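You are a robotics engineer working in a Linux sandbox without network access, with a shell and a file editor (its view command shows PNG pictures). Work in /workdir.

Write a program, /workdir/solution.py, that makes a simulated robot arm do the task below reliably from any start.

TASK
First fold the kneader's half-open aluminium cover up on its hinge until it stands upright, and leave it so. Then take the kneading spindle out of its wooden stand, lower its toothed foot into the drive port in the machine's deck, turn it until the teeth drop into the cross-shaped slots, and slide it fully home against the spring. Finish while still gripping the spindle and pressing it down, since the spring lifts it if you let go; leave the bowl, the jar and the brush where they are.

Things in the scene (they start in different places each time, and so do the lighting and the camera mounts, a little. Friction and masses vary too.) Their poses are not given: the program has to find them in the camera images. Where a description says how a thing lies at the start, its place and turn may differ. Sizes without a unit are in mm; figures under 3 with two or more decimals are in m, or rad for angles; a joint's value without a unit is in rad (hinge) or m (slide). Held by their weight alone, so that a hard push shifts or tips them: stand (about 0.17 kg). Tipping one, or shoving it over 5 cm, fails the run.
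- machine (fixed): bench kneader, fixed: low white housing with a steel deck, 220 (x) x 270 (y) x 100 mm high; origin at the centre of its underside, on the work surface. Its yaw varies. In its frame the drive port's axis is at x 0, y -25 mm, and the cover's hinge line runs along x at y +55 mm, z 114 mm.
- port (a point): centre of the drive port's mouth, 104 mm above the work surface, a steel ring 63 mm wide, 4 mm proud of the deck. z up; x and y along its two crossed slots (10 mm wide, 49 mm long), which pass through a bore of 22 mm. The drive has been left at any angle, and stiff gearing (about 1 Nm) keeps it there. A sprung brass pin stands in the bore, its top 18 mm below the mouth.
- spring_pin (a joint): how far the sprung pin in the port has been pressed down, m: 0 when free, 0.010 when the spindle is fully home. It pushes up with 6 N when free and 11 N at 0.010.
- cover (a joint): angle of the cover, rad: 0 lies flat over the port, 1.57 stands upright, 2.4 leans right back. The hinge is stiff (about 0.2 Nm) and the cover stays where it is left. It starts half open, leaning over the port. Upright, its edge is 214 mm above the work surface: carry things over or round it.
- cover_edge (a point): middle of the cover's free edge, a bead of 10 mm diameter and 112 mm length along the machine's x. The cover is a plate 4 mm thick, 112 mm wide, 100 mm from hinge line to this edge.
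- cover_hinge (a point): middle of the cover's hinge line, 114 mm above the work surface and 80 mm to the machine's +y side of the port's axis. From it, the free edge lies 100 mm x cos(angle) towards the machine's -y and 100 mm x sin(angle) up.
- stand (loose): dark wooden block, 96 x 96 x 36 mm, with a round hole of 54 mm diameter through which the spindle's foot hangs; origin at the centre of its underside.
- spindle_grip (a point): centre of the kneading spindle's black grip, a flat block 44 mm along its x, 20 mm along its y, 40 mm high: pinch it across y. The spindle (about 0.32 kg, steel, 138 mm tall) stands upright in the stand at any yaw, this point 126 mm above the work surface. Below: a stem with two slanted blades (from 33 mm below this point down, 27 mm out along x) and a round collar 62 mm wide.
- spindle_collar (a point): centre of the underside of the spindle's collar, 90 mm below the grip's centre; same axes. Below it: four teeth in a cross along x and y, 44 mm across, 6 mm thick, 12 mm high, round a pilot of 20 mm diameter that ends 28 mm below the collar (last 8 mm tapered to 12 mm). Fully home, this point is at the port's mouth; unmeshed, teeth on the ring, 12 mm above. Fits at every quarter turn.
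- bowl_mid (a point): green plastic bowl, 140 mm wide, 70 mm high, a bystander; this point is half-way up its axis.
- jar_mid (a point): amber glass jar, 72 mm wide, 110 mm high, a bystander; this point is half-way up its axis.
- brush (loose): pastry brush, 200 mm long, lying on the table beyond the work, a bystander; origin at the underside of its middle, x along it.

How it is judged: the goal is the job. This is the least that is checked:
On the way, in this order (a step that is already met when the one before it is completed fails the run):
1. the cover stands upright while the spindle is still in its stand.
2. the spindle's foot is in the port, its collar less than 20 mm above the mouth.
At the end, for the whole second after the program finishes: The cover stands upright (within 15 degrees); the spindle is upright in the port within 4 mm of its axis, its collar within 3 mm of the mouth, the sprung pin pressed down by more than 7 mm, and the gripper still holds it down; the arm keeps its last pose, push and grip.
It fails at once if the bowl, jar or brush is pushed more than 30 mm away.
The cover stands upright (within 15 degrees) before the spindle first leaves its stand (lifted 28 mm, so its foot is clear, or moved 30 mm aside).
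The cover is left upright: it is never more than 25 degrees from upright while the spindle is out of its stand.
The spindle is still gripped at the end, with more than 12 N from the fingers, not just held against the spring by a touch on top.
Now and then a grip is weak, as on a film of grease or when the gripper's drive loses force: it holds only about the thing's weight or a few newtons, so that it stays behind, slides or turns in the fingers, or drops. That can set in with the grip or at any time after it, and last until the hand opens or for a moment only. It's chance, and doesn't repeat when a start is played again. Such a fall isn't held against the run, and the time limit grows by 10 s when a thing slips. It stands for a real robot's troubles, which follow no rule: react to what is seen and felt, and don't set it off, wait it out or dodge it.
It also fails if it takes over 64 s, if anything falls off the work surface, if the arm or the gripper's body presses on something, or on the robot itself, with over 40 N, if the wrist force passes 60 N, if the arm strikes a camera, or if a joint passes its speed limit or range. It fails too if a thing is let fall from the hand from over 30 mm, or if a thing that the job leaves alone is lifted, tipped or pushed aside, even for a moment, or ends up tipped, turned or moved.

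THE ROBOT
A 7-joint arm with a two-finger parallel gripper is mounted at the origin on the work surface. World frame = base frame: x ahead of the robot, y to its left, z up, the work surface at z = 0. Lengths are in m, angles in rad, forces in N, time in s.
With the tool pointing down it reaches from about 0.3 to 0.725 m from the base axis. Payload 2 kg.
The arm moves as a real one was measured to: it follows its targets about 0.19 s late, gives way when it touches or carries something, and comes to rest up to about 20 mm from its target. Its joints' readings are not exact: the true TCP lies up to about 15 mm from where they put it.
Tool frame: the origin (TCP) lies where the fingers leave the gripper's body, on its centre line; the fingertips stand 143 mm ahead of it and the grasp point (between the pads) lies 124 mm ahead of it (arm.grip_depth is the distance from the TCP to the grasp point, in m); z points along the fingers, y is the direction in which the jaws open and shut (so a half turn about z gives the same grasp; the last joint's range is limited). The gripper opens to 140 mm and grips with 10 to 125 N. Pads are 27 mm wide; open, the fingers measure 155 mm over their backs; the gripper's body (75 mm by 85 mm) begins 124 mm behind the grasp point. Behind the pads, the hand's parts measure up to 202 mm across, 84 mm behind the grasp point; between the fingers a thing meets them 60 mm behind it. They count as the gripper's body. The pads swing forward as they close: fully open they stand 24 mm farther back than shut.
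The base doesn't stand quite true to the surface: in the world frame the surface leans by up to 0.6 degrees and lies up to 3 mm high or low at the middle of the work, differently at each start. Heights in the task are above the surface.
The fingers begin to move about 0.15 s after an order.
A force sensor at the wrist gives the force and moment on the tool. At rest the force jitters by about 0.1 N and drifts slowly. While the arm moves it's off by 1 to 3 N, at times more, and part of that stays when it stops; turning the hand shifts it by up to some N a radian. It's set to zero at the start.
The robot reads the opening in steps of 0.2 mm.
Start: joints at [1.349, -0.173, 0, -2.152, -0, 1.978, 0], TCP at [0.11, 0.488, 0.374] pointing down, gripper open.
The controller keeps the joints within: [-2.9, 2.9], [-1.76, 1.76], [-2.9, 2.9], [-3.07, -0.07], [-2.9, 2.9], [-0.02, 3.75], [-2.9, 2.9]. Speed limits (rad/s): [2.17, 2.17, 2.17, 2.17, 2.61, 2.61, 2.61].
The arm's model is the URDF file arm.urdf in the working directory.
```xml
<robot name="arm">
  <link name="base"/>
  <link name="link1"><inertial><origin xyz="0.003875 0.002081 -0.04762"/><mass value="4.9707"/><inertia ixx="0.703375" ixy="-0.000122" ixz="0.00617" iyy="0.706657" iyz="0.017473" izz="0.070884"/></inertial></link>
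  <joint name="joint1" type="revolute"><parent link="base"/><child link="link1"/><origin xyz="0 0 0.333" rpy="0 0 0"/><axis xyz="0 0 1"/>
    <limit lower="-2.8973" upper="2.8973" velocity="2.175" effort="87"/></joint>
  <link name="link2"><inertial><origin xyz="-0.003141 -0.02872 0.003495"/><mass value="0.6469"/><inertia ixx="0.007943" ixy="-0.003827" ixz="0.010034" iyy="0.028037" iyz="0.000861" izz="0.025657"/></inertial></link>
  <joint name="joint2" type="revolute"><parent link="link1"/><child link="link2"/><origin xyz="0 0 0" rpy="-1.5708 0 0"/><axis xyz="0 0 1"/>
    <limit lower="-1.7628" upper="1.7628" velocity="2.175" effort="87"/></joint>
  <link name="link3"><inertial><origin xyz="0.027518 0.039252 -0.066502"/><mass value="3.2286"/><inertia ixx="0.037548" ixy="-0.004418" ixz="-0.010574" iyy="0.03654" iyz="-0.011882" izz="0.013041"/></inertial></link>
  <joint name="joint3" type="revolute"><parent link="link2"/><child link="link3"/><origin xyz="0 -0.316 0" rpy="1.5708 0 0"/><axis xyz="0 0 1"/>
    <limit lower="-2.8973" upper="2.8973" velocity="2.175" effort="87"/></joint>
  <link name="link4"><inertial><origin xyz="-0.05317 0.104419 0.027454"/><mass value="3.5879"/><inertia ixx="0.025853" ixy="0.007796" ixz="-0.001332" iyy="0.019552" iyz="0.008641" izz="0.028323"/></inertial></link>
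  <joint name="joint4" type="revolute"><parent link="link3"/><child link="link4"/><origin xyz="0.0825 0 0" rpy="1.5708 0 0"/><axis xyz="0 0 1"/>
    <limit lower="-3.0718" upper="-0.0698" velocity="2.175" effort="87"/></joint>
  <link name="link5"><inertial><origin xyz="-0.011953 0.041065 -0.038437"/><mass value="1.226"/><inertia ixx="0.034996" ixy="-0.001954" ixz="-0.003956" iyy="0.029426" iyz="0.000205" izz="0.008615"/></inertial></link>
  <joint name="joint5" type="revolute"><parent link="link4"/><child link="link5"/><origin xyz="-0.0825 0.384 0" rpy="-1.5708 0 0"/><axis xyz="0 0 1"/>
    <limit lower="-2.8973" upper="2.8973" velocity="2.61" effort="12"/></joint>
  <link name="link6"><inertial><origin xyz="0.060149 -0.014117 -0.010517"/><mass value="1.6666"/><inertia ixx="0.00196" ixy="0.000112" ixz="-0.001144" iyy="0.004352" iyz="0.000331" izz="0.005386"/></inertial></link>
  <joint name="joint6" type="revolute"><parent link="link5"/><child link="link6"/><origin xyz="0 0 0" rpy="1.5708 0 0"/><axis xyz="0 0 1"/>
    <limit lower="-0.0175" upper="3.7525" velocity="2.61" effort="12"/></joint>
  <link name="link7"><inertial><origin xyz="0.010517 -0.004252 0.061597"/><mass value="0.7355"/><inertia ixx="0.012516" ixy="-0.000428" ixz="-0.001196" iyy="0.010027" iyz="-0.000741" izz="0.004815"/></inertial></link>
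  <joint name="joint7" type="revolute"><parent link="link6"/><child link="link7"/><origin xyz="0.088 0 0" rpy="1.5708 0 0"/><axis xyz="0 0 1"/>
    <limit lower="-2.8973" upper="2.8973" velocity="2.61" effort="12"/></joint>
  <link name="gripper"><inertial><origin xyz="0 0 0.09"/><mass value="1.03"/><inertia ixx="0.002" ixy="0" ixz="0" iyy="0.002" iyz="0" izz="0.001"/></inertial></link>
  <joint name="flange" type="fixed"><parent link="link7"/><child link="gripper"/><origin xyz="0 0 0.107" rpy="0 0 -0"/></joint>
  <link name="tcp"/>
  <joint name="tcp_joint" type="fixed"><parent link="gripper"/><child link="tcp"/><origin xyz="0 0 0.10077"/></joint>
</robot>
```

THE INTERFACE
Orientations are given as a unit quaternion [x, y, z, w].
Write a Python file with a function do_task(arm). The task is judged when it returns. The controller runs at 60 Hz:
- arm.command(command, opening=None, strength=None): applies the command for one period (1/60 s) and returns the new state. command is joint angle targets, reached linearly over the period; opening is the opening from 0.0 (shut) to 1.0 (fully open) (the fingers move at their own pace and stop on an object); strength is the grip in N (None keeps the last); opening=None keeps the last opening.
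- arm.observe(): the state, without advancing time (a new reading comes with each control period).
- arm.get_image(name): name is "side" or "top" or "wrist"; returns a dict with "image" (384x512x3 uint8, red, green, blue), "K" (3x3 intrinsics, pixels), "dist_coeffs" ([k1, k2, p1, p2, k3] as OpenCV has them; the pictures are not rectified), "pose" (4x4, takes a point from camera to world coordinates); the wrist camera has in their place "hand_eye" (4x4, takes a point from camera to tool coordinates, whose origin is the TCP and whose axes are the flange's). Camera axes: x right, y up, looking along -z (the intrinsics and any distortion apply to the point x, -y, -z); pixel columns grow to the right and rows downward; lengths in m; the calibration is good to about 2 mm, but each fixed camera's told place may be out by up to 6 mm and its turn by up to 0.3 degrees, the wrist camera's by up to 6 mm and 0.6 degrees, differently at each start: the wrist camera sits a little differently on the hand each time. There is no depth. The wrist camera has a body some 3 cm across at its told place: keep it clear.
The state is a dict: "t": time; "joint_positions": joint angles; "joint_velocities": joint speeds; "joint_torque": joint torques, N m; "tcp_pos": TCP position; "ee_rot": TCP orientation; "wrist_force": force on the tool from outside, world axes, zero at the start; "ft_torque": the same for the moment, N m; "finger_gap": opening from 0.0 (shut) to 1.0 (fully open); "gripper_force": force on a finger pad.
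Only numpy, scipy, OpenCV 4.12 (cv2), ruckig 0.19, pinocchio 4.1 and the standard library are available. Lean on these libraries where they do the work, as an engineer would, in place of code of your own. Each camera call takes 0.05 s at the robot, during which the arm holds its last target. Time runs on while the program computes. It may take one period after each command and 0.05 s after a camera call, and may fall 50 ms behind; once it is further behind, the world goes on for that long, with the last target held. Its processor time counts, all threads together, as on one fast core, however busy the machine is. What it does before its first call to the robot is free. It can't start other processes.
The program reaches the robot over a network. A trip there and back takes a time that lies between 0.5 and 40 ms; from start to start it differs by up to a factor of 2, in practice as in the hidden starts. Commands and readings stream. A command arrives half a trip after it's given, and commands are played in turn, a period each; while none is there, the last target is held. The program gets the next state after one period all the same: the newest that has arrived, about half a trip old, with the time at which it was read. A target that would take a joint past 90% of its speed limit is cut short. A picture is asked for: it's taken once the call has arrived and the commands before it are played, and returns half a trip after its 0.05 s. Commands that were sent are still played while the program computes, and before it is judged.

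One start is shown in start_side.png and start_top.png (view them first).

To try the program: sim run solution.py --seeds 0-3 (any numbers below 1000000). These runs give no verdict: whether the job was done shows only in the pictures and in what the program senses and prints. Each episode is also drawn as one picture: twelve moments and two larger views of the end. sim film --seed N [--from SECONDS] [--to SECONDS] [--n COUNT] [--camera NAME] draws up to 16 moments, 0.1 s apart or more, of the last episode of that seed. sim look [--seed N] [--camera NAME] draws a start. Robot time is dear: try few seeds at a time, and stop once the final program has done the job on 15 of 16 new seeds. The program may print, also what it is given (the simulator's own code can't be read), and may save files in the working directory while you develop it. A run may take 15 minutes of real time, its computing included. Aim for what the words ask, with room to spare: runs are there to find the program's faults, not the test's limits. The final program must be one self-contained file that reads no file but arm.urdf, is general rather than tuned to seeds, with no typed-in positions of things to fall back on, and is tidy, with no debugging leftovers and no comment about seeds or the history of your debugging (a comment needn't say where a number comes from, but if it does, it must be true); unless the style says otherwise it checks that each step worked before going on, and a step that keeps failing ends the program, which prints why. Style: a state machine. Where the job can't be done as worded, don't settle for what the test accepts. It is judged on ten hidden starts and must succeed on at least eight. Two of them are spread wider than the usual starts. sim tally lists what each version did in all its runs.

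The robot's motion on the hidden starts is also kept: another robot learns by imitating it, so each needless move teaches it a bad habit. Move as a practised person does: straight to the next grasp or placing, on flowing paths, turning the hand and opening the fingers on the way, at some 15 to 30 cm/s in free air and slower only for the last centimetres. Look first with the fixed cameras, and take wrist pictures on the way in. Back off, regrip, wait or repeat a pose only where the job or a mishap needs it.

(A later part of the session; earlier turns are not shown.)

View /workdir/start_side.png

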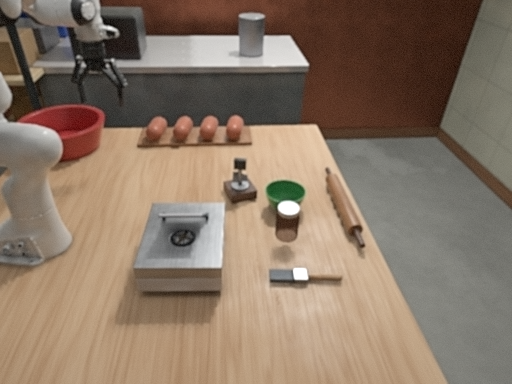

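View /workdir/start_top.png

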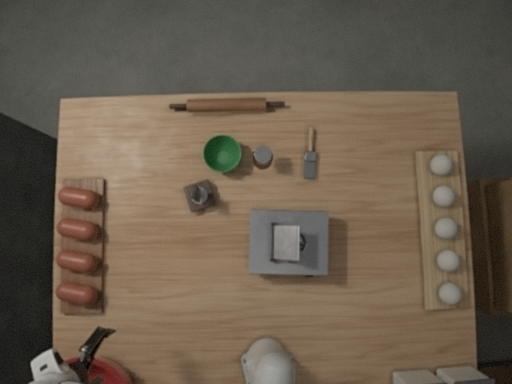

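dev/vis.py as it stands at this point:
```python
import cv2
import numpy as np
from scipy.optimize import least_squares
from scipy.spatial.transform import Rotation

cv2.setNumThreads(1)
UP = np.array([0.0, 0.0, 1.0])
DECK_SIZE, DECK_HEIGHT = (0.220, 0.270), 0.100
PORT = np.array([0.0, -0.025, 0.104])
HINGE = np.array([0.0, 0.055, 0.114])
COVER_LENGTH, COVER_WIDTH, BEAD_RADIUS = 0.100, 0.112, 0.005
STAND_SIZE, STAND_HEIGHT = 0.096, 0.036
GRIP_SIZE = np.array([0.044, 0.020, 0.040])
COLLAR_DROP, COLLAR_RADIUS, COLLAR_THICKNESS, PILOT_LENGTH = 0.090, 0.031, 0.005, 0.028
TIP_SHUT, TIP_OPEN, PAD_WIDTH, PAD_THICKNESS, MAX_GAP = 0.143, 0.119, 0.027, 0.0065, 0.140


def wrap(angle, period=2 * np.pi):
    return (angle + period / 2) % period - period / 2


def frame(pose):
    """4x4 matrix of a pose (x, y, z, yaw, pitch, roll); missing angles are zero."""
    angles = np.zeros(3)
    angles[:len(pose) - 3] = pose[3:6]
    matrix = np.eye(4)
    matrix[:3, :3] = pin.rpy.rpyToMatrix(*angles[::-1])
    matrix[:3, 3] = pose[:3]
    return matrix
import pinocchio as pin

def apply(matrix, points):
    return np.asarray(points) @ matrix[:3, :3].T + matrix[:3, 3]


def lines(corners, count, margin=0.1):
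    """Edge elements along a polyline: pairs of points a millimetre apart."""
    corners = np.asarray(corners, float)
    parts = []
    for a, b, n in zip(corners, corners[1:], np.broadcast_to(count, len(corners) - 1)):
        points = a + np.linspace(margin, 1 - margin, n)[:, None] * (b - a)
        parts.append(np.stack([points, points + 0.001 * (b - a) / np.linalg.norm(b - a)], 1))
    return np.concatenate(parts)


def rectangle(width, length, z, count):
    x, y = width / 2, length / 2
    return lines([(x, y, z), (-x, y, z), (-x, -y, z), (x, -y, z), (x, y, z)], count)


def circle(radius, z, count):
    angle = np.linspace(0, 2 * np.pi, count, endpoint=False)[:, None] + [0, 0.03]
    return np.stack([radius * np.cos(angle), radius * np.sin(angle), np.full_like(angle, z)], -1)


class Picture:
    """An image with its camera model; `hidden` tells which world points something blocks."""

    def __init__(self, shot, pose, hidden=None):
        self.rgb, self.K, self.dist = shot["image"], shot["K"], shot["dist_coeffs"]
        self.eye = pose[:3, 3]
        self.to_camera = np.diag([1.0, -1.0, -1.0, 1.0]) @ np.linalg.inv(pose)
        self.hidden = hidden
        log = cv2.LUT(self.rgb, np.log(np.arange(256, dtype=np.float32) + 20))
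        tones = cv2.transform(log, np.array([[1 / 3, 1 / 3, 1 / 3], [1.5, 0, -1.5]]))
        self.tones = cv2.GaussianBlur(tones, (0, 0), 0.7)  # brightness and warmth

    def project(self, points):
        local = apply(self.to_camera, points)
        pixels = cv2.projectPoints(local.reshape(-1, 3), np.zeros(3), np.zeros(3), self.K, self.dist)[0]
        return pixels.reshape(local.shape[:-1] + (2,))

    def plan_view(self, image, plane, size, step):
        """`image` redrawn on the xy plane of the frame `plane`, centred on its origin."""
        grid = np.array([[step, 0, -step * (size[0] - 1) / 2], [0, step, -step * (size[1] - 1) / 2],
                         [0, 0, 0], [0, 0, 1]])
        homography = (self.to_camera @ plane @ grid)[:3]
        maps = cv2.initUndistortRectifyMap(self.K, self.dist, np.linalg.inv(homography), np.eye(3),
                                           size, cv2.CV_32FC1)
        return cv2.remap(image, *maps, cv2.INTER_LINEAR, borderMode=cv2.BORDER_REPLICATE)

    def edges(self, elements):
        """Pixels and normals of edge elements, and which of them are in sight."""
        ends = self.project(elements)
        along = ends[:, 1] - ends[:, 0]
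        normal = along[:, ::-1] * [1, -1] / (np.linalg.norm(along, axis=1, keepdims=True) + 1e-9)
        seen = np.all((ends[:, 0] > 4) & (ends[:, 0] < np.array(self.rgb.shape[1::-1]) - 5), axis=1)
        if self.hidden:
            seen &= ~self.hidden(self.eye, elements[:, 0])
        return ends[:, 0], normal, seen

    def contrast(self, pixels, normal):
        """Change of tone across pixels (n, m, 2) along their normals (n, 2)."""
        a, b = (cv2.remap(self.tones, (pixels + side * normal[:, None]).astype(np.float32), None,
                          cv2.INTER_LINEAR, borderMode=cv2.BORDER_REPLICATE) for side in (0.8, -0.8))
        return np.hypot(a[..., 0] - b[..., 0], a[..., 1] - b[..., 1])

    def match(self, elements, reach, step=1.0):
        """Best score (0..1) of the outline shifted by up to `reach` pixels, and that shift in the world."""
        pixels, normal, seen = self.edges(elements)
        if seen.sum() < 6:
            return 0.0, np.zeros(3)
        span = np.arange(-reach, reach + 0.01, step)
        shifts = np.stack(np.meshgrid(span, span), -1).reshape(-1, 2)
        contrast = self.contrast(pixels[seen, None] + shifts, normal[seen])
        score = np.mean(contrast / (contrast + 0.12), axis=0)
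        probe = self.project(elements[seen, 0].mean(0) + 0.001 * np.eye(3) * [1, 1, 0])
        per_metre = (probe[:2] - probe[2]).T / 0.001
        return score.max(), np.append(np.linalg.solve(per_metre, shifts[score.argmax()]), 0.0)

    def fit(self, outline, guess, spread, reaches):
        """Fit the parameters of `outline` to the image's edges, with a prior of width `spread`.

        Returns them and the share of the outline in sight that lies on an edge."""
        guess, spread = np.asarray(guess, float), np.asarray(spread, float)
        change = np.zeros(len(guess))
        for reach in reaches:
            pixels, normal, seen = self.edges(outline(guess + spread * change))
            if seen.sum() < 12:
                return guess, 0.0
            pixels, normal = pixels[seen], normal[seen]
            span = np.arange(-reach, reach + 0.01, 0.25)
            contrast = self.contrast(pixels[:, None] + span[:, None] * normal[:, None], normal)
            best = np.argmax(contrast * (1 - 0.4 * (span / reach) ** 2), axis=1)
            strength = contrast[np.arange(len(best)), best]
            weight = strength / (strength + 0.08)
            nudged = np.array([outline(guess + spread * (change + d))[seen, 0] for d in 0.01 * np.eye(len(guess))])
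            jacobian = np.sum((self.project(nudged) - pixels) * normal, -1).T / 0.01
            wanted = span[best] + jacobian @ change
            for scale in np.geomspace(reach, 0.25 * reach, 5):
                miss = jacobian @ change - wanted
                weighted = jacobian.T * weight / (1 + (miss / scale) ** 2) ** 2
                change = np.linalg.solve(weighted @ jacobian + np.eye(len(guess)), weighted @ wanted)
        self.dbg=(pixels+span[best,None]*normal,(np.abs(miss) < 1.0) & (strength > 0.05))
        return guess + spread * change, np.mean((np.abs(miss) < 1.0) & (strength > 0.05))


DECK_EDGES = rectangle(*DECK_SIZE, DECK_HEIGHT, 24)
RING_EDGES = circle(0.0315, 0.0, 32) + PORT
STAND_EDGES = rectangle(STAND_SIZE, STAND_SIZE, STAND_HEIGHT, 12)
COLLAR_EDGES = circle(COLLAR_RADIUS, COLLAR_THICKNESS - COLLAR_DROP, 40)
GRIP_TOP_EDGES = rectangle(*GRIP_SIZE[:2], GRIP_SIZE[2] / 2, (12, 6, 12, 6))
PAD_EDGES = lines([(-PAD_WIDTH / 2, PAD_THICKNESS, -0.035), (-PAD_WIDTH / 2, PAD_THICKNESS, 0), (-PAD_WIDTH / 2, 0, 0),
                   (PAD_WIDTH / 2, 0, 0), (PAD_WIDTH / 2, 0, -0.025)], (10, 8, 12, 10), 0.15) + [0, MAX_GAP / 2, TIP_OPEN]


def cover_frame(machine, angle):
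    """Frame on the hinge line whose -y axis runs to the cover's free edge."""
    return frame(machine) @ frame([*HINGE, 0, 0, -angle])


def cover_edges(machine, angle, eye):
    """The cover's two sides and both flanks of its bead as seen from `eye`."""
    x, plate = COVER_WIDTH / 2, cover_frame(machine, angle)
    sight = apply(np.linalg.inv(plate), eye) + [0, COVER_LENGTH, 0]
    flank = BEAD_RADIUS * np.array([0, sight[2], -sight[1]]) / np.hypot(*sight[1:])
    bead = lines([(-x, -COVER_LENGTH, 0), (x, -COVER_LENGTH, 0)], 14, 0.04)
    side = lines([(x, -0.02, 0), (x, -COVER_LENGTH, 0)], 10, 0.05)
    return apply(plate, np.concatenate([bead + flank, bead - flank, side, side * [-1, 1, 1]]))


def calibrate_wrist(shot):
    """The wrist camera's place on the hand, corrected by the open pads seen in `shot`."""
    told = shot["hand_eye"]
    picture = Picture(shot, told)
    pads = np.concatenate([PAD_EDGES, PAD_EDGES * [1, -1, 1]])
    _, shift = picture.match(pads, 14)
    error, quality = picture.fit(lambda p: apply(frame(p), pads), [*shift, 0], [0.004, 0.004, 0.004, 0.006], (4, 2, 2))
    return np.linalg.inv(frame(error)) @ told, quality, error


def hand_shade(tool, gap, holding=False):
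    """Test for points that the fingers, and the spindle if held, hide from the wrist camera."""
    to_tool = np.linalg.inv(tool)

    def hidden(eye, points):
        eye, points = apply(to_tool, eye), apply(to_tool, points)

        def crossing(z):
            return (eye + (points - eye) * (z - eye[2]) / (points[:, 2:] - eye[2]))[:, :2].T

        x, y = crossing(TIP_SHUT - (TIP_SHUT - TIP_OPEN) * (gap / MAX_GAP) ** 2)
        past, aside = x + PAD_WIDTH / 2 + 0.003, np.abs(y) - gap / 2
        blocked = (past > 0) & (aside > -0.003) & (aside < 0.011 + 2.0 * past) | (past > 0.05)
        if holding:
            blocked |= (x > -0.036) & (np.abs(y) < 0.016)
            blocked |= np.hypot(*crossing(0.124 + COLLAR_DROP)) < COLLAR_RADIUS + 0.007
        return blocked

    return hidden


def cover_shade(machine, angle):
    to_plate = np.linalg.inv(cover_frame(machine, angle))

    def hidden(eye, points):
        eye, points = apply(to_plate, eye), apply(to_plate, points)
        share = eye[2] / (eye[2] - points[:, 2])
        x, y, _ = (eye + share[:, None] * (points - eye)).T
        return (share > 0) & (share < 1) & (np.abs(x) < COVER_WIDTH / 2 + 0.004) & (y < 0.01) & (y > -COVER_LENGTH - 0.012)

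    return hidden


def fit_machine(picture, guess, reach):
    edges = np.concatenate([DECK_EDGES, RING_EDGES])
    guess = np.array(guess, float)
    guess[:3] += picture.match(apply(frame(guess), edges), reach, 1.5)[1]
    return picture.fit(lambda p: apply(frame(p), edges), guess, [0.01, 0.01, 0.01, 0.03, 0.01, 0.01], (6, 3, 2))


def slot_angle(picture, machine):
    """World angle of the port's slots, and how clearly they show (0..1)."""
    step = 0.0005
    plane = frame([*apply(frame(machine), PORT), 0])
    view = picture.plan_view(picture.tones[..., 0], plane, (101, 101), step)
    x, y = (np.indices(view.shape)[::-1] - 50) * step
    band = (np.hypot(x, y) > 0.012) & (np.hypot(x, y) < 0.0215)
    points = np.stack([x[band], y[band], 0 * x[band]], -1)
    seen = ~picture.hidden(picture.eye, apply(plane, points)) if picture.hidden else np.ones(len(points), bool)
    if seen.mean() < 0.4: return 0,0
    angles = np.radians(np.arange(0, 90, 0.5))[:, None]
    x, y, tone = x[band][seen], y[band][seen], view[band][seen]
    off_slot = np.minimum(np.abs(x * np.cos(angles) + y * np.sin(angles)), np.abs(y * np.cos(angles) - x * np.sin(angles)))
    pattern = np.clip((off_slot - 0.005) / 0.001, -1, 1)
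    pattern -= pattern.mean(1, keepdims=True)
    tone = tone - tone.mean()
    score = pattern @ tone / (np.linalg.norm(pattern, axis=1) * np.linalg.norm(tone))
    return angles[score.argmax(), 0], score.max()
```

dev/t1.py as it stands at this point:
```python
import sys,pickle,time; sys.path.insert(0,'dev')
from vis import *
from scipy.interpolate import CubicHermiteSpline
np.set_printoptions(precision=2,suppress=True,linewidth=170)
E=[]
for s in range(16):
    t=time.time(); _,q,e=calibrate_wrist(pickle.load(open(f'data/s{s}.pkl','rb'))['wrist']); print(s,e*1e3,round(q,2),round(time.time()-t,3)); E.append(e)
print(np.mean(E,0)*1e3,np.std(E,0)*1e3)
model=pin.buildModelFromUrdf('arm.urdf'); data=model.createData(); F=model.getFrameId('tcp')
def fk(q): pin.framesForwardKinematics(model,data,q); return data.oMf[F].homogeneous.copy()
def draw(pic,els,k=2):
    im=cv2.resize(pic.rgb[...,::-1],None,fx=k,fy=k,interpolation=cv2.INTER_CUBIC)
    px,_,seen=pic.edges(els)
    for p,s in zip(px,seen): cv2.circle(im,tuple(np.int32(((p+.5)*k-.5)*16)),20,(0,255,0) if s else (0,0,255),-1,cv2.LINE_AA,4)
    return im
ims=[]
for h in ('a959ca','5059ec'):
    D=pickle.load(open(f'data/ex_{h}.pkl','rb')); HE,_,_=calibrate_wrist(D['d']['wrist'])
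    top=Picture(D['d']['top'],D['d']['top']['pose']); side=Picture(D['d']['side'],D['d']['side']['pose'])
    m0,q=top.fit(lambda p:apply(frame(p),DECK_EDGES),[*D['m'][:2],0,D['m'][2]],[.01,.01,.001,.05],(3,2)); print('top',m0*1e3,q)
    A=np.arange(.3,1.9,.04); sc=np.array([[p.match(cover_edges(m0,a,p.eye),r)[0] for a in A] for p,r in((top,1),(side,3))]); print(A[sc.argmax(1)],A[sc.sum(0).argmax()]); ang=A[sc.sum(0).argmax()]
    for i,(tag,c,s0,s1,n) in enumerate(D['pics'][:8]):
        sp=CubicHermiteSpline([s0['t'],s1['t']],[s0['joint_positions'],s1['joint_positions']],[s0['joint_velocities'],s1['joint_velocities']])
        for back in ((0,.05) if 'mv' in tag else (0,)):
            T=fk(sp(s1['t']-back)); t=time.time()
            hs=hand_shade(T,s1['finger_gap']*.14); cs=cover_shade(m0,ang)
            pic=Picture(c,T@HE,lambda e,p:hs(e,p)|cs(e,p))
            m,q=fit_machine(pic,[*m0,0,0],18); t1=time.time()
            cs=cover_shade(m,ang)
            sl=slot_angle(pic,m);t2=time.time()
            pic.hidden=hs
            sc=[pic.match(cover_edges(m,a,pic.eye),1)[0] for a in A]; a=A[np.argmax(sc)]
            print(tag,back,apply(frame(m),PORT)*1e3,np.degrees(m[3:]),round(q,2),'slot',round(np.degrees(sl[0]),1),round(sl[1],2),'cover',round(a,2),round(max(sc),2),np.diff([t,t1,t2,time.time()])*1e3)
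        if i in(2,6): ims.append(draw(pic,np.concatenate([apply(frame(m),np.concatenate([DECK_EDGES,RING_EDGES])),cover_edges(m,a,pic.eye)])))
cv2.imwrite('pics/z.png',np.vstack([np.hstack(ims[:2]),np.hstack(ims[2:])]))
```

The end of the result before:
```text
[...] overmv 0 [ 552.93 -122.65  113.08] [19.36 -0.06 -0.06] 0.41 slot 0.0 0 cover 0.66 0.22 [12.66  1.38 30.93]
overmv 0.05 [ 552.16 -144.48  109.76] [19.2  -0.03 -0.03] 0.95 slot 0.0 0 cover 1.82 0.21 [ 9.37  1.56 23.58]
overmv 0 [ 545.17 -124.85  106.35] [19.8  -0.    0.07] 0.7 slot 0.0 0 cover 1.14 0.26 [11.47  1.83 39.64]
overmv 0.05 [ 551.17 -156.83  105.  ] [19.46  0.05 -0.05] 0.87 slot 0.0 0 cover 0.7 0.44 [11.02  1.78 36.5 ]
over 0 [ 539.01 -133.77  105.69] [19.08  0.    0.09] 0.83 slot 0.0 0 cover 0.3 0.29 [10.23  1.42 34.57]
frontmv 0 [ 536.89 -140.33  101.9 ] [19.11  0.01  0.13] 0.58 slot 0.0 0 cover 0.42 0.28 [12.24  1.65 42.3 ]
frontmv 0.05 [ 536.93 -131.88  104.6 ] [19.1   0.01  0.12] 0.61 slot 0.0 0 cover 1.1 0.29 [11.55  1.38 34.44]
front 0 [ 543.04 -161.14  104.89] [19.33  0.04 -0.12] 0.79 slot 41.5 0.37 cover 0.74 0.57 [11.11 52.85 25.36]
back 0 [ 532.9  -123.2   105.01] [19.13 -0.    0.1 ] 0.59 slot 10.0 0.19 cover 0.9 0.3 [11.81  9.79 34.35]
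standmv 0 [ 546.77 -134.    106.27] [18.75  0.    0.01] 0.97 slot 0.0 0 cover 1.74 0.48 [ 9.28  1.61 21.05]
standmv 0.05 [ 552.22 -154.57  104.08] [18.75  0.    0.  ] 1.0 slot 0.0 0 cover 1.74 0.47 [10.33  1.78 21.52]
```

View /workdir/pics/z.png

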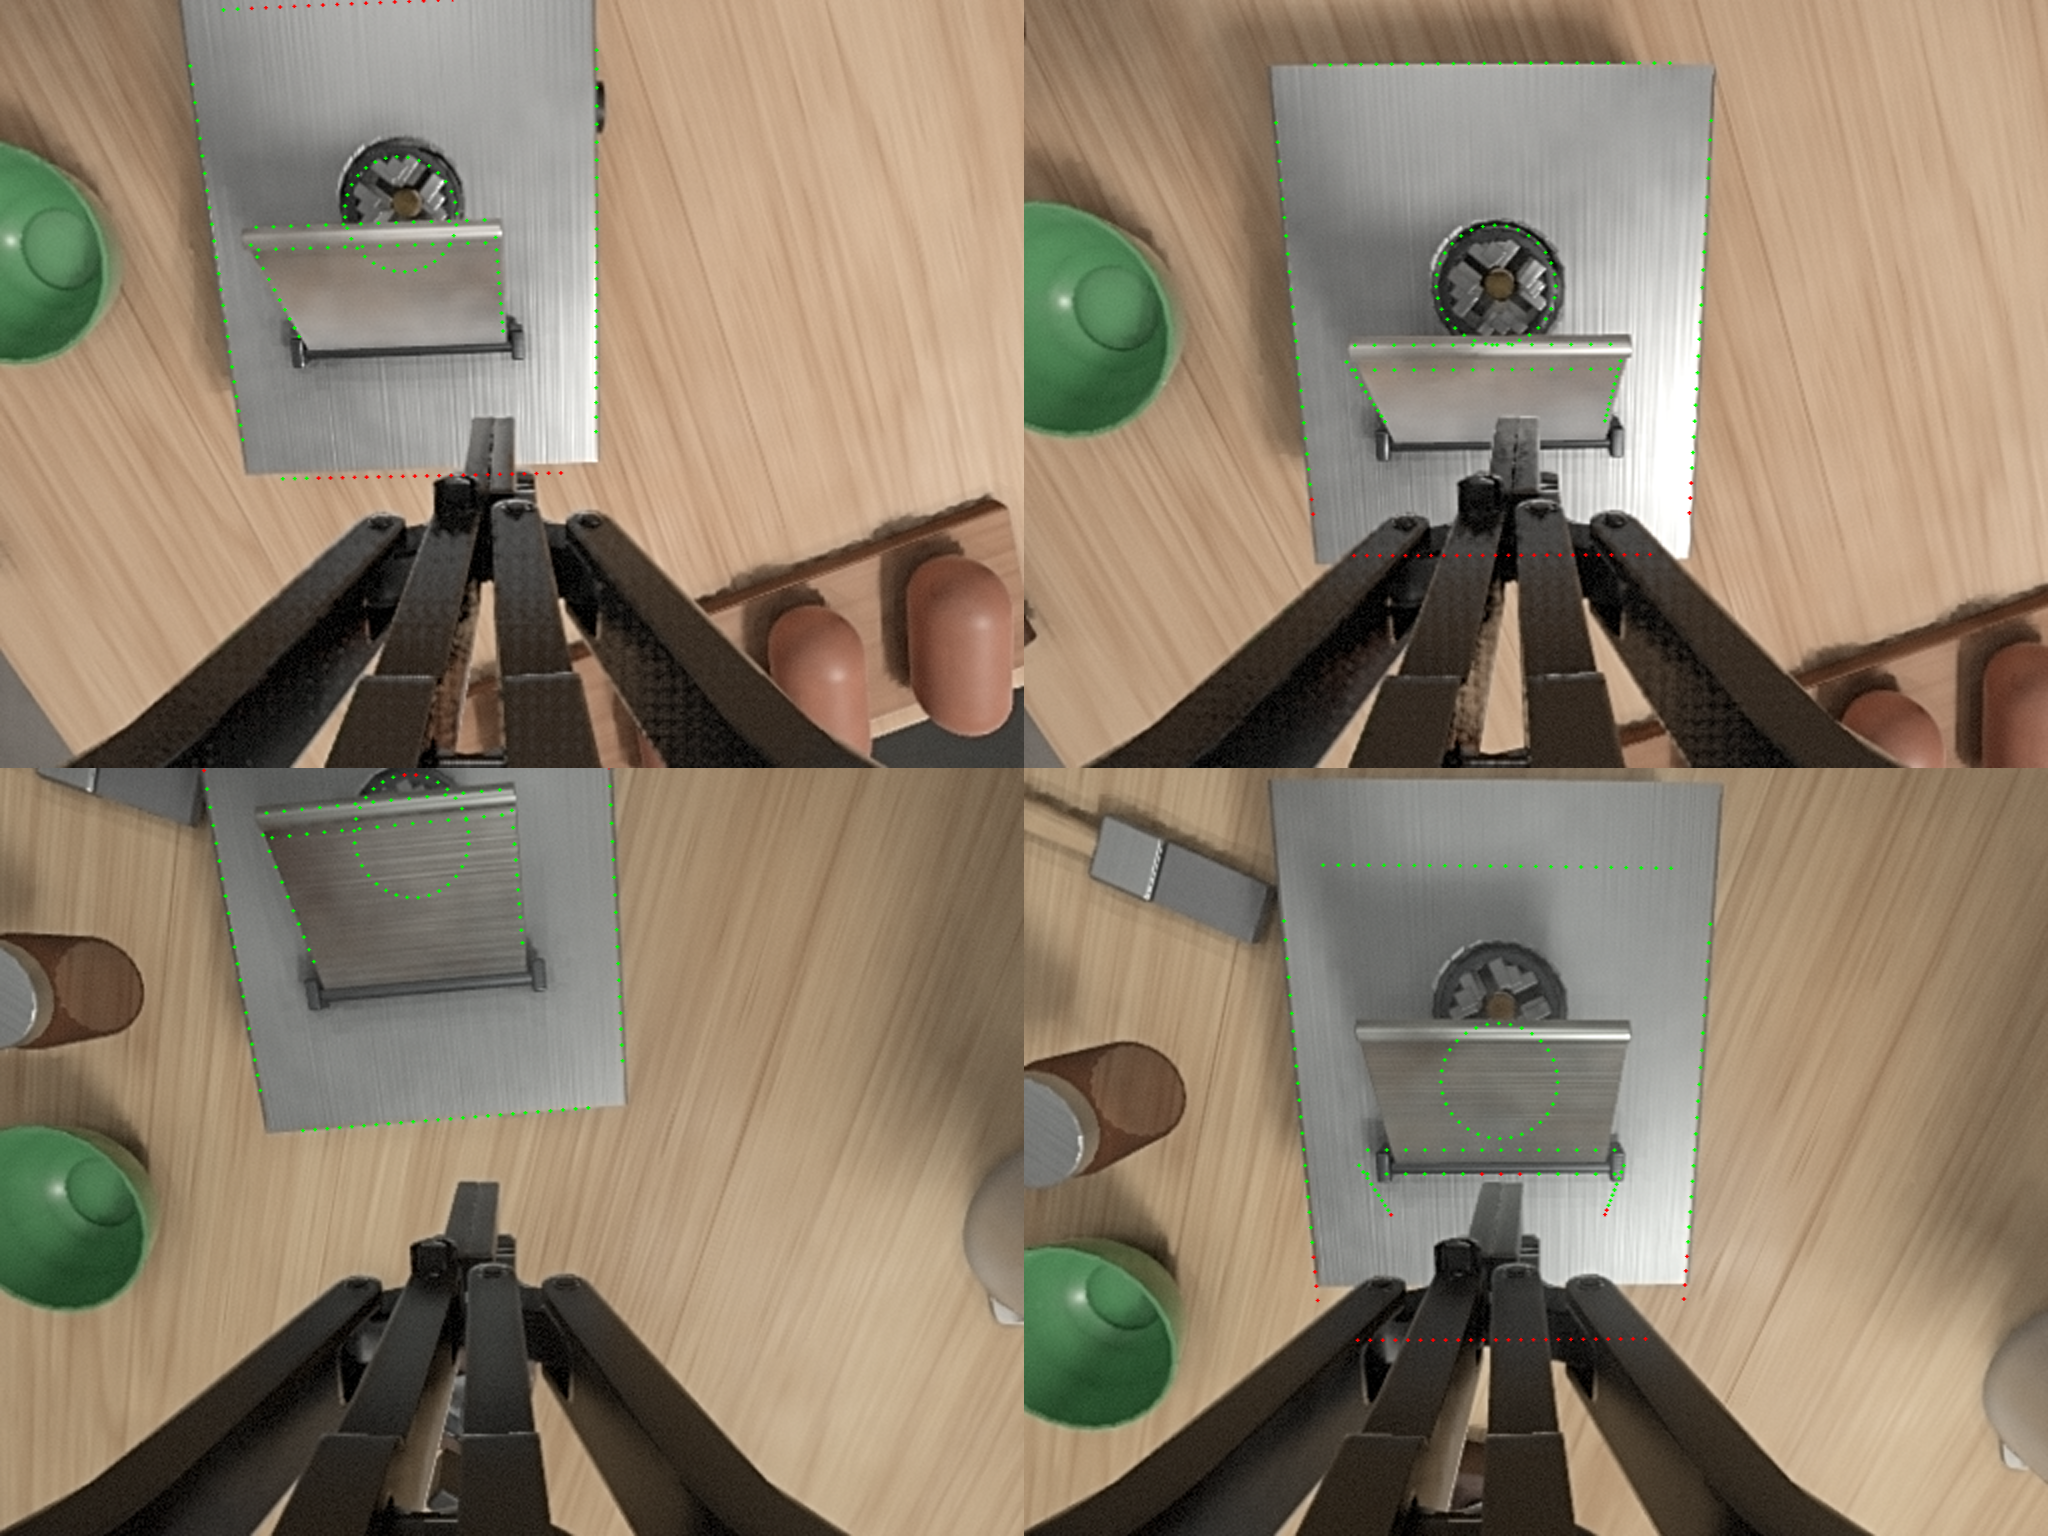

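```bash
cd /workdir; python - <<'E'
import re
s=open('dev/vis.py').read()
s=s.replace('''    def contrast(self, pixels, normal):
        """Change of tone across pixels (n, m, 2) along their normals (n, 2)."""''','''    def contrast(self, pixels, normal, sense):
        """Change of tone across pixels (n, m, 2) along their normals (n, 2).

        `sense` weighs the outward rise of brightness and warmth; None takes any change."""''')
s=s.replace('''        return np.hypot(a[..., 0] - b[..., 0], a[..., 1] - b[..., 1])
''','''        bright, warm = cv2.split(a - b)
        return np.hypot(bright, warm) if sense is None else np.maximum(sense[0] * bright + sense[1] * warm, 0)
''')
s=s.replace("normal = along[:, ::-1] * [1, -1]","normal = along[:, ::-1] * [-1, 1]")
s=s.replace("def match(self, elements, reach, step=1.0)","def match(self, elements, reach, step=1.0, sense=None)").replace("shifts, normal[seen])","shifts, normal[seen], sense)")
s=s.replace("def fit(self, outline, guess, spread, reaches)","def fit(self, outline, guess, spread, reaches, sense=None)").replace("normal[:, None], normal)","normal[:, None], normal, sense)")
s=s.replace("(aside > -0.003) & (aside < 0.011 + 2.0 * past) | (past > 0.05)","(aside > -0.003 - 0.15 * past) & (aside < 0.012 + 1.3 * past) | (past > 0.10)")
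s=s.replace('''    edges = np.concatenate([DECK_EDGES, RING_EDGES])
''','''    edges = DECK_EDGES
''').replace("reach, 1.5)[1]","reach, 2, (0,1))[1]").replace("(6, 3, 2))","(6, 3, 2),(0,1))").replace("DECK_HEIGHT, 24)","DECK_HEIGHT, 24)").replace("margin=0.1)","margin=0.05)")
s=s.replace('''    step = 0.0005
''','''    step = 0.001
''').replace("(101, 101)","(51, 51)").replace("- 50)","- 25)").replace("np.arange(0, 90, 0.5)","np.arange(0, 90, 1)")
open('dev/vis.py','w').write(s)
s=open('dev/t1.py').read()
s=s.replace("[*m0,0,0],18)","[*m0,0,0],34)").replace("            pic.hidden=hs\n","""            r,rq=pic.fit(lambda p:apply(frame(m),circle(p[2],0,40)+PORT+[p[0],p[1],0]),[0,0,.034],[.003,.003,.003],(3,2),(1,0)); print('    ring',r*1e3,round(rq,2))
            pic.hidden=hs
""").replace("print(s,e*1e3,round(q,2),round(time.time()-t,3));","")
open('dev/t1.py','w').write(s)
E
OMP_NUM_THREADS=1 python dev/t1.py
```

View /workdir/pics/z.png

```text
[ 0.54 -0.45 -0.8  -2.87] [2.43 2.54 2.91 3.5 ]
top [ 521.73  239.95    0.25 -337.08] 0.9895833333333334
[1.42 0.82] 0.8199999999999998
    ring [ 0.29  0.15 33.65] 0.0
overmv 0 [519.97 227.34 104.15] [-19.16  -0.02   0.01] 0.81 slot 64.0 0.04 cover 1.42 0.43 [11.53  2.54 40.  ]
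    ring [ 0.  0. 34.] 0.0
overmv 0.05 [541.09 223.25 104.09] [-18.83  -0.02  -0.01] 1.0 slot 73.0 0.17 cover 0.3 0.0 [10.41  2.24 20.51]
    ring [ 1.14 -0.89 33.37] 0.21
overmv 0 [540.58 216.29 101.86] [-18.51  -0.    -0.01] 0.54 slot 11.0 0.35 cover 1.34 0.4 [12.82  2.19 40.47]
    ring [-2.02 -0.53 34.47] 0.92
overmv 0.05 [529.62 213.03 121.32] [-18.55  -0.34   0.26] 0.98 slot 28.0 0.66 cover 0.86 0.4 [13.38  2.23 41.45]
    ring [-1.87 -0.32 34.91] 0.91
overmv 0 [534.84 206.63 121.28] [-18.33  -0.1    0.19] 0.96 slot 27.0 0.75 cover 0.82 0.41 [12.56  2.05 39.8 ]
    ring [-1.69 -0.23 34.89] 0.87
overmv 0.05 [527.64 209.92 120.12] [-18.2   -0.05   0.21] 0.96 slot 28.0 0.75 cover 0.82 0.41 [13.04  2.06 39.87]
    ring [ 0.13 -0.53 34.52] 0.07
over 0 [539.96 249.97 118.64] [-18.1   -0.03   0.  ] 0.59 slot 50.0 0.11 cover 0.86 0.35 [15.77  2.3  45.38]
    ring [-1.7   0.68 34.42] 0.95
frontmv 0 [521.4  195.74 113.73] [-18.16  -0.03   0.19] 0.95 slot 27.0 0.84 cover 0.86 0.48 [19.15  2.18 40.63]
    ring [-1.83  0.7  34.43] 0.91
frontmv 0.05 [524.68 204.85 117.29] [-18.15  -0.03   0.23] 0.94 slot 27.0 0.84 cover 0.82 0.46 [20.93  2.24 43.45]
    ring [-1.51  0.   34.79] 1.0
front 0 [521.75 207.88 118.  ] [-18.12  -0.     0.16] 1.0 slot 28.0 0.28 cover 0.3 0.22 [14.35  1.8  28.35]
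    ring [-1.15  0.72 34.72] 1.0
back 0 [523.61 207.78 117.76] [-18.34  -0.1    0.13] 0.99 slot 31.0 0.69 cover 0.9 0.41 [17.95  3.69 38.83]
    ring [ 0.  0. 34.] 0.0
standmv 0 [518.18 181.6  113.53] [-18.    -0.09  -0.02] 1.0 slot 0.0 0 cover 0.3 0.0 [12.94  0.89 26.89]
    ring [ 0.  0. 34.] 0.0
standmv 0.05 [516.58 203.97 112.39] [-17.96  -0.07   0.  ] 1.0 slot 0.0 0 cover 0.3 0.0 [13.51  0.88 19.73]
top [ 526.68 -118.84    0.03  315.36] 1.0
[1.66 0.62] 0.5799999999999998
    ring [ 0.  0. 34.] 0.0
overmv 0 [ 534.44 -142.61  104.03] [18.07  0.    0.  ] 0.0 slot 0.0 0 cover 0.3 0.0 [ 5.58  1.12 26.29]
    ring [ 0.  0. 34.] 0.0
overmv 0.05 [ 534.44 -142.61  104.03] [18.07  0.    0.  ] 0.0 slot 0.0 0 cover 0.3 0.0 [ 3.61  0.77 20.64]
    ring [ 0.  0. 34.] 0.0
overmv 0 [ 564.34 -166.48  111.18] [17.93 -0.09  0.01] 0.62 slot 0.0 0 cover 1.86 0.16 [10.73  0.76 21.51]
    ring [ 0.  0. 34.] 0.0
overmv 0.05 [ 553.42 -151.52  108.57] [19.22 -0.02 -0.02] 1.0 slot 0.0 0 cover 1.82 0.15 [11.97  0.7  23.21]
    ring [ 0.  0. 34.] 0.0
overmv 0 [ 559.61 -166.26  107.58] [19.84  0.04 -0.1 ] 0.97 slot 0.0 0 cover 0.7 0.45 [14.66  1.31 50.55]
    ring [ 0.  0. 34.] 0.0
overmv 0.05 [ 550.85 -157.48  106.71] [19.36  0.06 -0.09] 0.97 slot 0.0 0 cover 0.7 0.45 [16.54  1.13 50.32]
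    ring [ 0.  0. 34.] 0.0
over 0 [ 547.22 -157.73  106.36] [19.43  0.09 -0.2 ] 1.0 slot 0.0 0 cover 0.7 0.45 [16.39  0.98 47.67]
    ring [-0.66  1.16 32.8 ] 0.2
frontmv 0 [ 535.57 -137.52  102.87] [19.52  0.   -0.25] 0.6 slot 0.0 0 cover 0.54 0.27 [17.83  1.15 49.66]
    ring [ 0.22 -0.5  34.69] 0.13
frontmv 0.05 [ 536.53 -131.62  105.61] [19.52 -0.   -0.25] 0.59 slot 0.0 0 cover 1.06 0.29 [18.72  1.28 50.47]
    ring [-1.06  0.44 34.97] 1.0
front 0 [ 542.86 -161.37  106.5 ] [19.42 -0.   -0.17] 1.0 slot 42.0 0.39 cover 0.74 0.52 [16.08  2.47 38.17]
    ring [-0.64  1.3  34.5 ] 1.0
back 0 [ 545.75 -160.74  106.61] [19.42 -0.02 -0.3 ] 1.0 slot 0.0 0 cover 0.7 0.45 [17.94  1.42 50.35]
    ring [ 0.  0. 34.] 0.0
standmv 0 [ 546.98 -134.27  107.9 ] [18.85  0.    0.03] 1.0 slot 0.0 0 cover 1.78 0.44 [162.05   1.29  26.49]
    ring [ 0.  0. 34.] 0.0
standmv 0.05 [ 552.41 -154.93  105.61] [18.83  0.    0.02] 1.0 slot 0.0 0 cover 1.78 0.44 [12.11  1.12 26.32]
```

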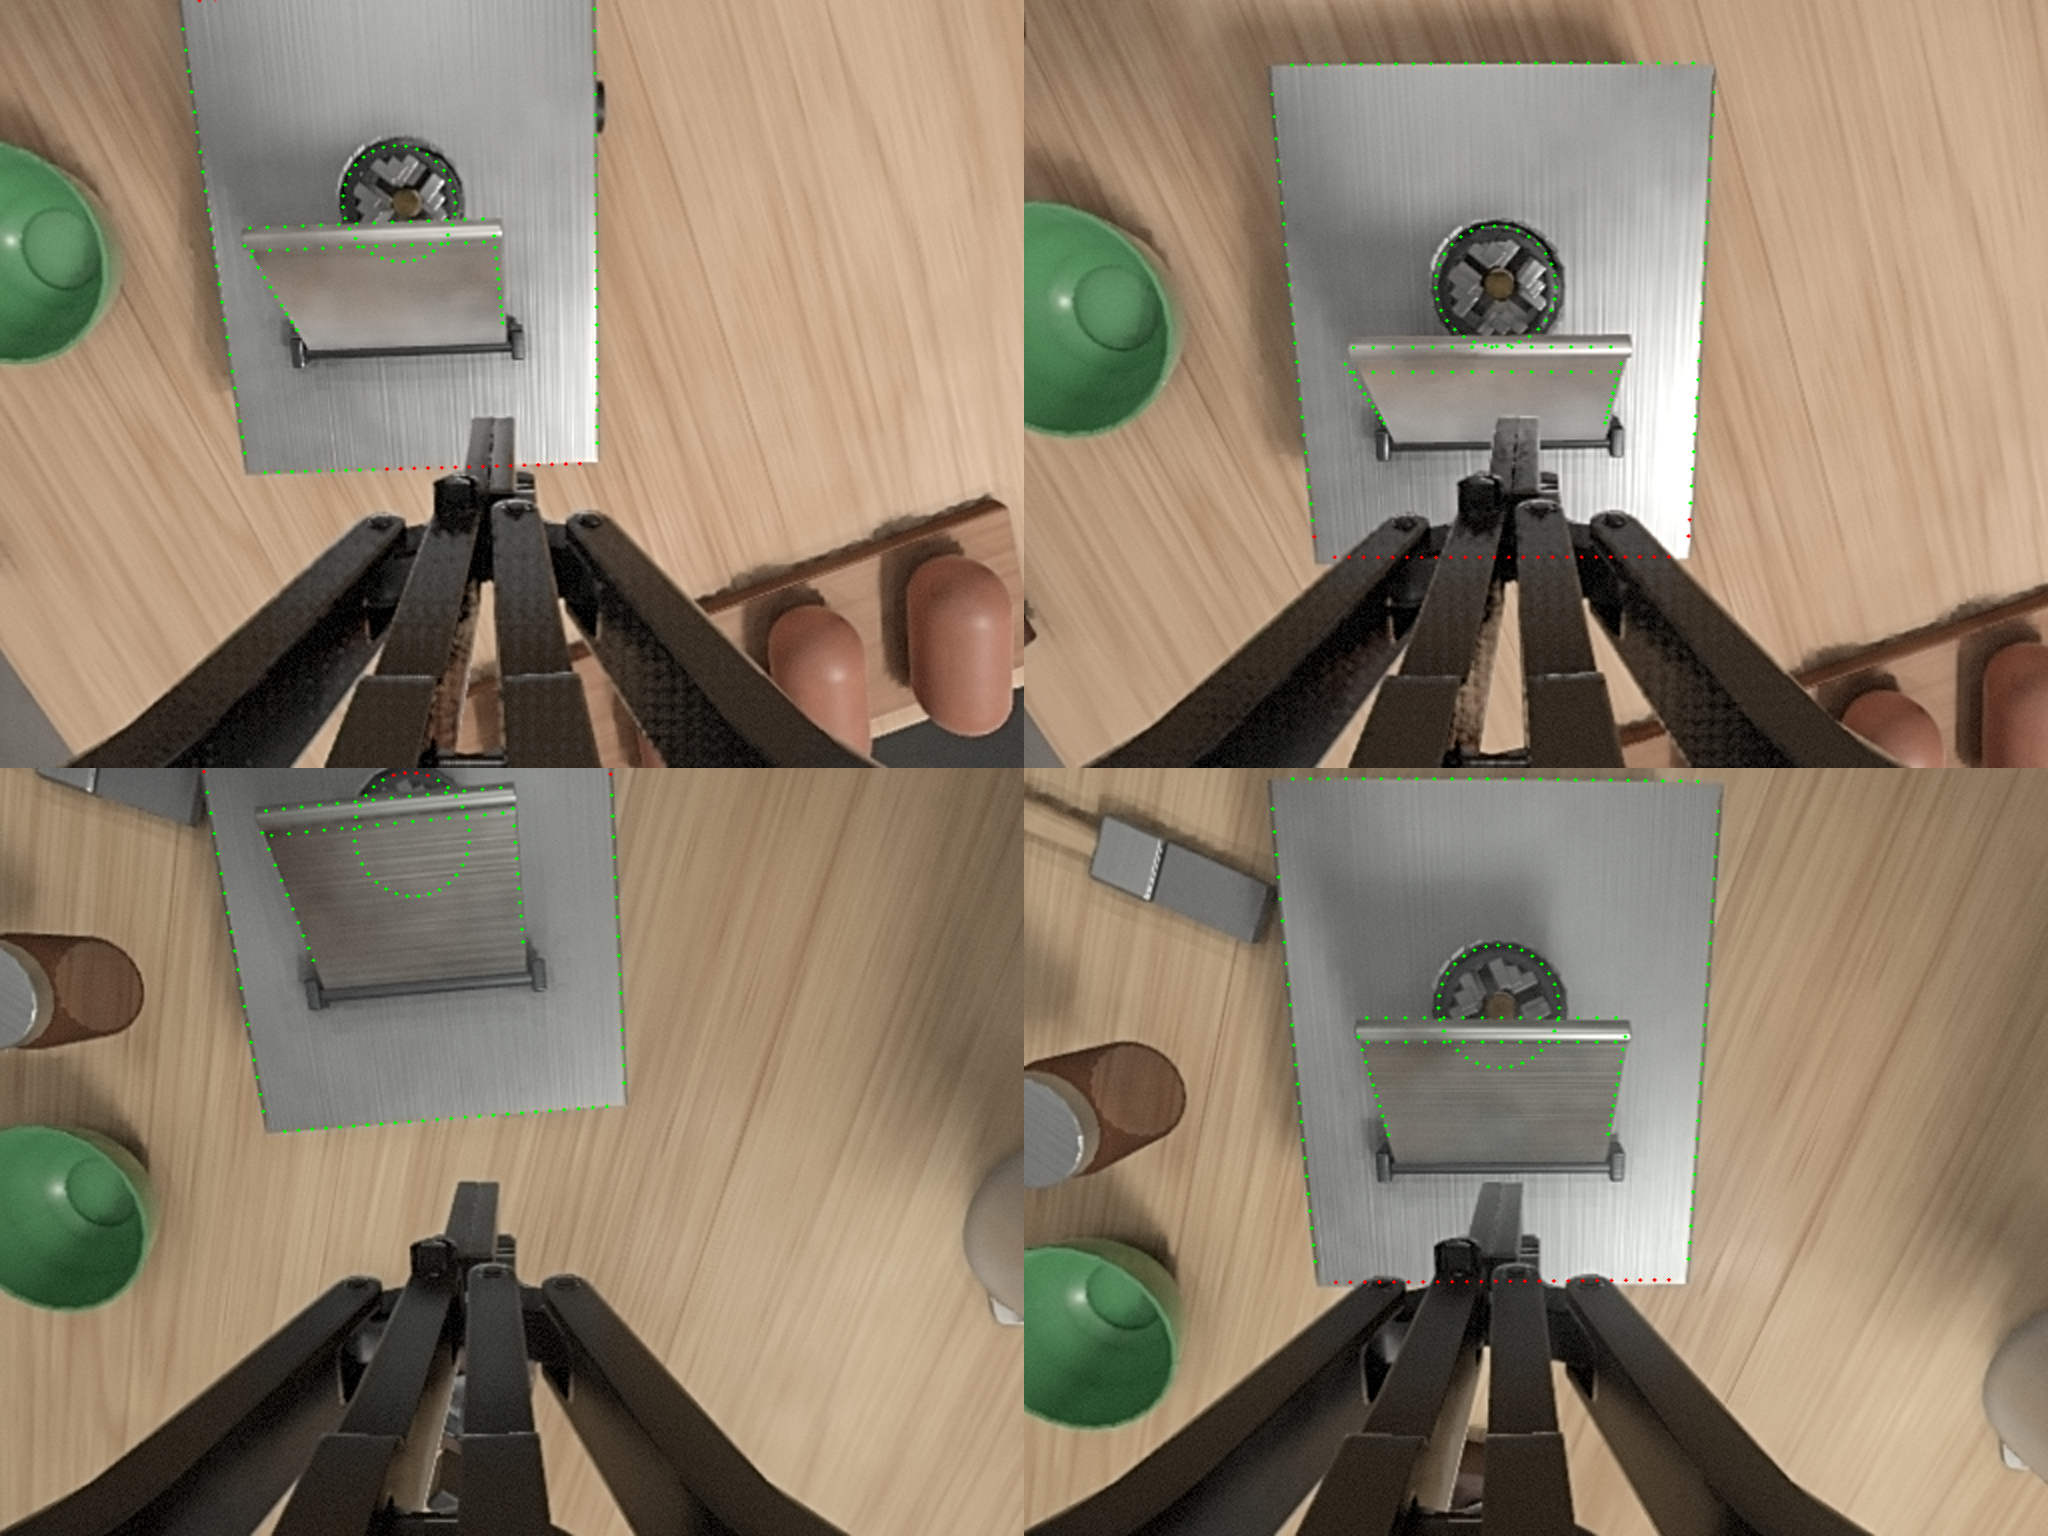

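```bash
cd /workdir; python - <<'E'
import sys,pickle; sys.path.insert(0,'dev')
from vis import *
np.set_printoptions(precision=2,suppress=True,linewidth=200)
ims=[]
for h in ('a959ca','5059ec'):
    c=pickle.load(open(f'data/ex_{h}.pkl','rb'))['pics'][6][1]; im=c['image']
    pic=Picture(c,np.eye(4))
    for u,v in ((129,90),(341,90),(240,30 if h[0]=='a' else 10)):
        ims.append(cv2.resize(im[max(0,v-10):max(0,v-10)+20,u-10:u+10,::-1],None,fx=20,fy=20,interpolation=cv2.INTER_NEAREST))
        p=im[v-1:v+2,u-7:u+8].mean(0) if u!=240 else im[v-7:v+8,u-1:u+2].mean(1)
        print(p.T.round(0))
cv2.imwrite('pics/z.png',np.vstack([np.hstack(ims[:3]),np.hstack(ims[3:])]))
E
```

View /workdir/pics/z.png

```text
[[128. 128. 130. 126. 119. 100. 109. 126. 120. 118. 123. 123. 122. 120. 123.]
 [107. 108. 111. 110. 106.  91. 104. 124. 118. 118. 122. 122. 122. 120. 123.]
 [ 86.  88.  92.  93.  93.  81.  97. 119. 115. 115. 120. 120. 120. 118. 121.]]
[[174. 176. 178. 177. 181. 183. 190. 162. 132. 165. 182. 184. 187. 188. 189.]
 [173. 176. 178. 176. 180. 181. 186. 154. 118. 145. 157. 155. 156. 156. 156.]
 [170. 173. 175. 173. 177. 177. 180. 145. 105. 127. 134. 129. 128. 127. 127.]]
[[111. 111. 113. 111. 111. 113. 109. 103. 110. 183. 178. 172. 170. 169. 168.]
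 [ 89.  88.  90.  88.  88.  91.  88.  85.  97. 174. 174. 170. 169. 169. 168.]
 [ 69.  67.  70.  68.  68.  71.  70.  70.  85. 166. 168. 166. 166. 166. 165.]]
[[126. 124. 117. 117. 115. 119. 112. 102. 106. 132. 145. 141. 138. 137. 140.]
 [109. 107. 100. 100.  99. 104. 100.  93. 101. 129. 144. 141. 139. 138. 141.]
 [ 88.  86.  79.  79.  79.  86.  85.  81.  93. 123. 140. 138. 135. 135. 138.]]
[[151. 149. 149. 152. 151. 151. 153. 153. 135. 118. 151. 167. 167. 167. 165.]
 [152. 150. 149. 153. 152. 151. 153. 151. 129. 108. 137. 147. 145. 143. 140.]
 [148. 146. 146. 149. 148. 147. 148. 145. 121.  95. 119. 125. 120. 116. 112.]]
[[114. 108. 125. 153. 154. 148. 148. 146. 148. 147. 148. 148. 148. 147. 147.]
 [ 99.  96. 116. 148. 152. 148. 148. 148. 149. 148. 149. 149. 149. 149. 149.]
 [ 82.  82. 105. 139. 147. 144. 145. 144. 146. 145. 146. 146. 146. 146. 146.]]
```

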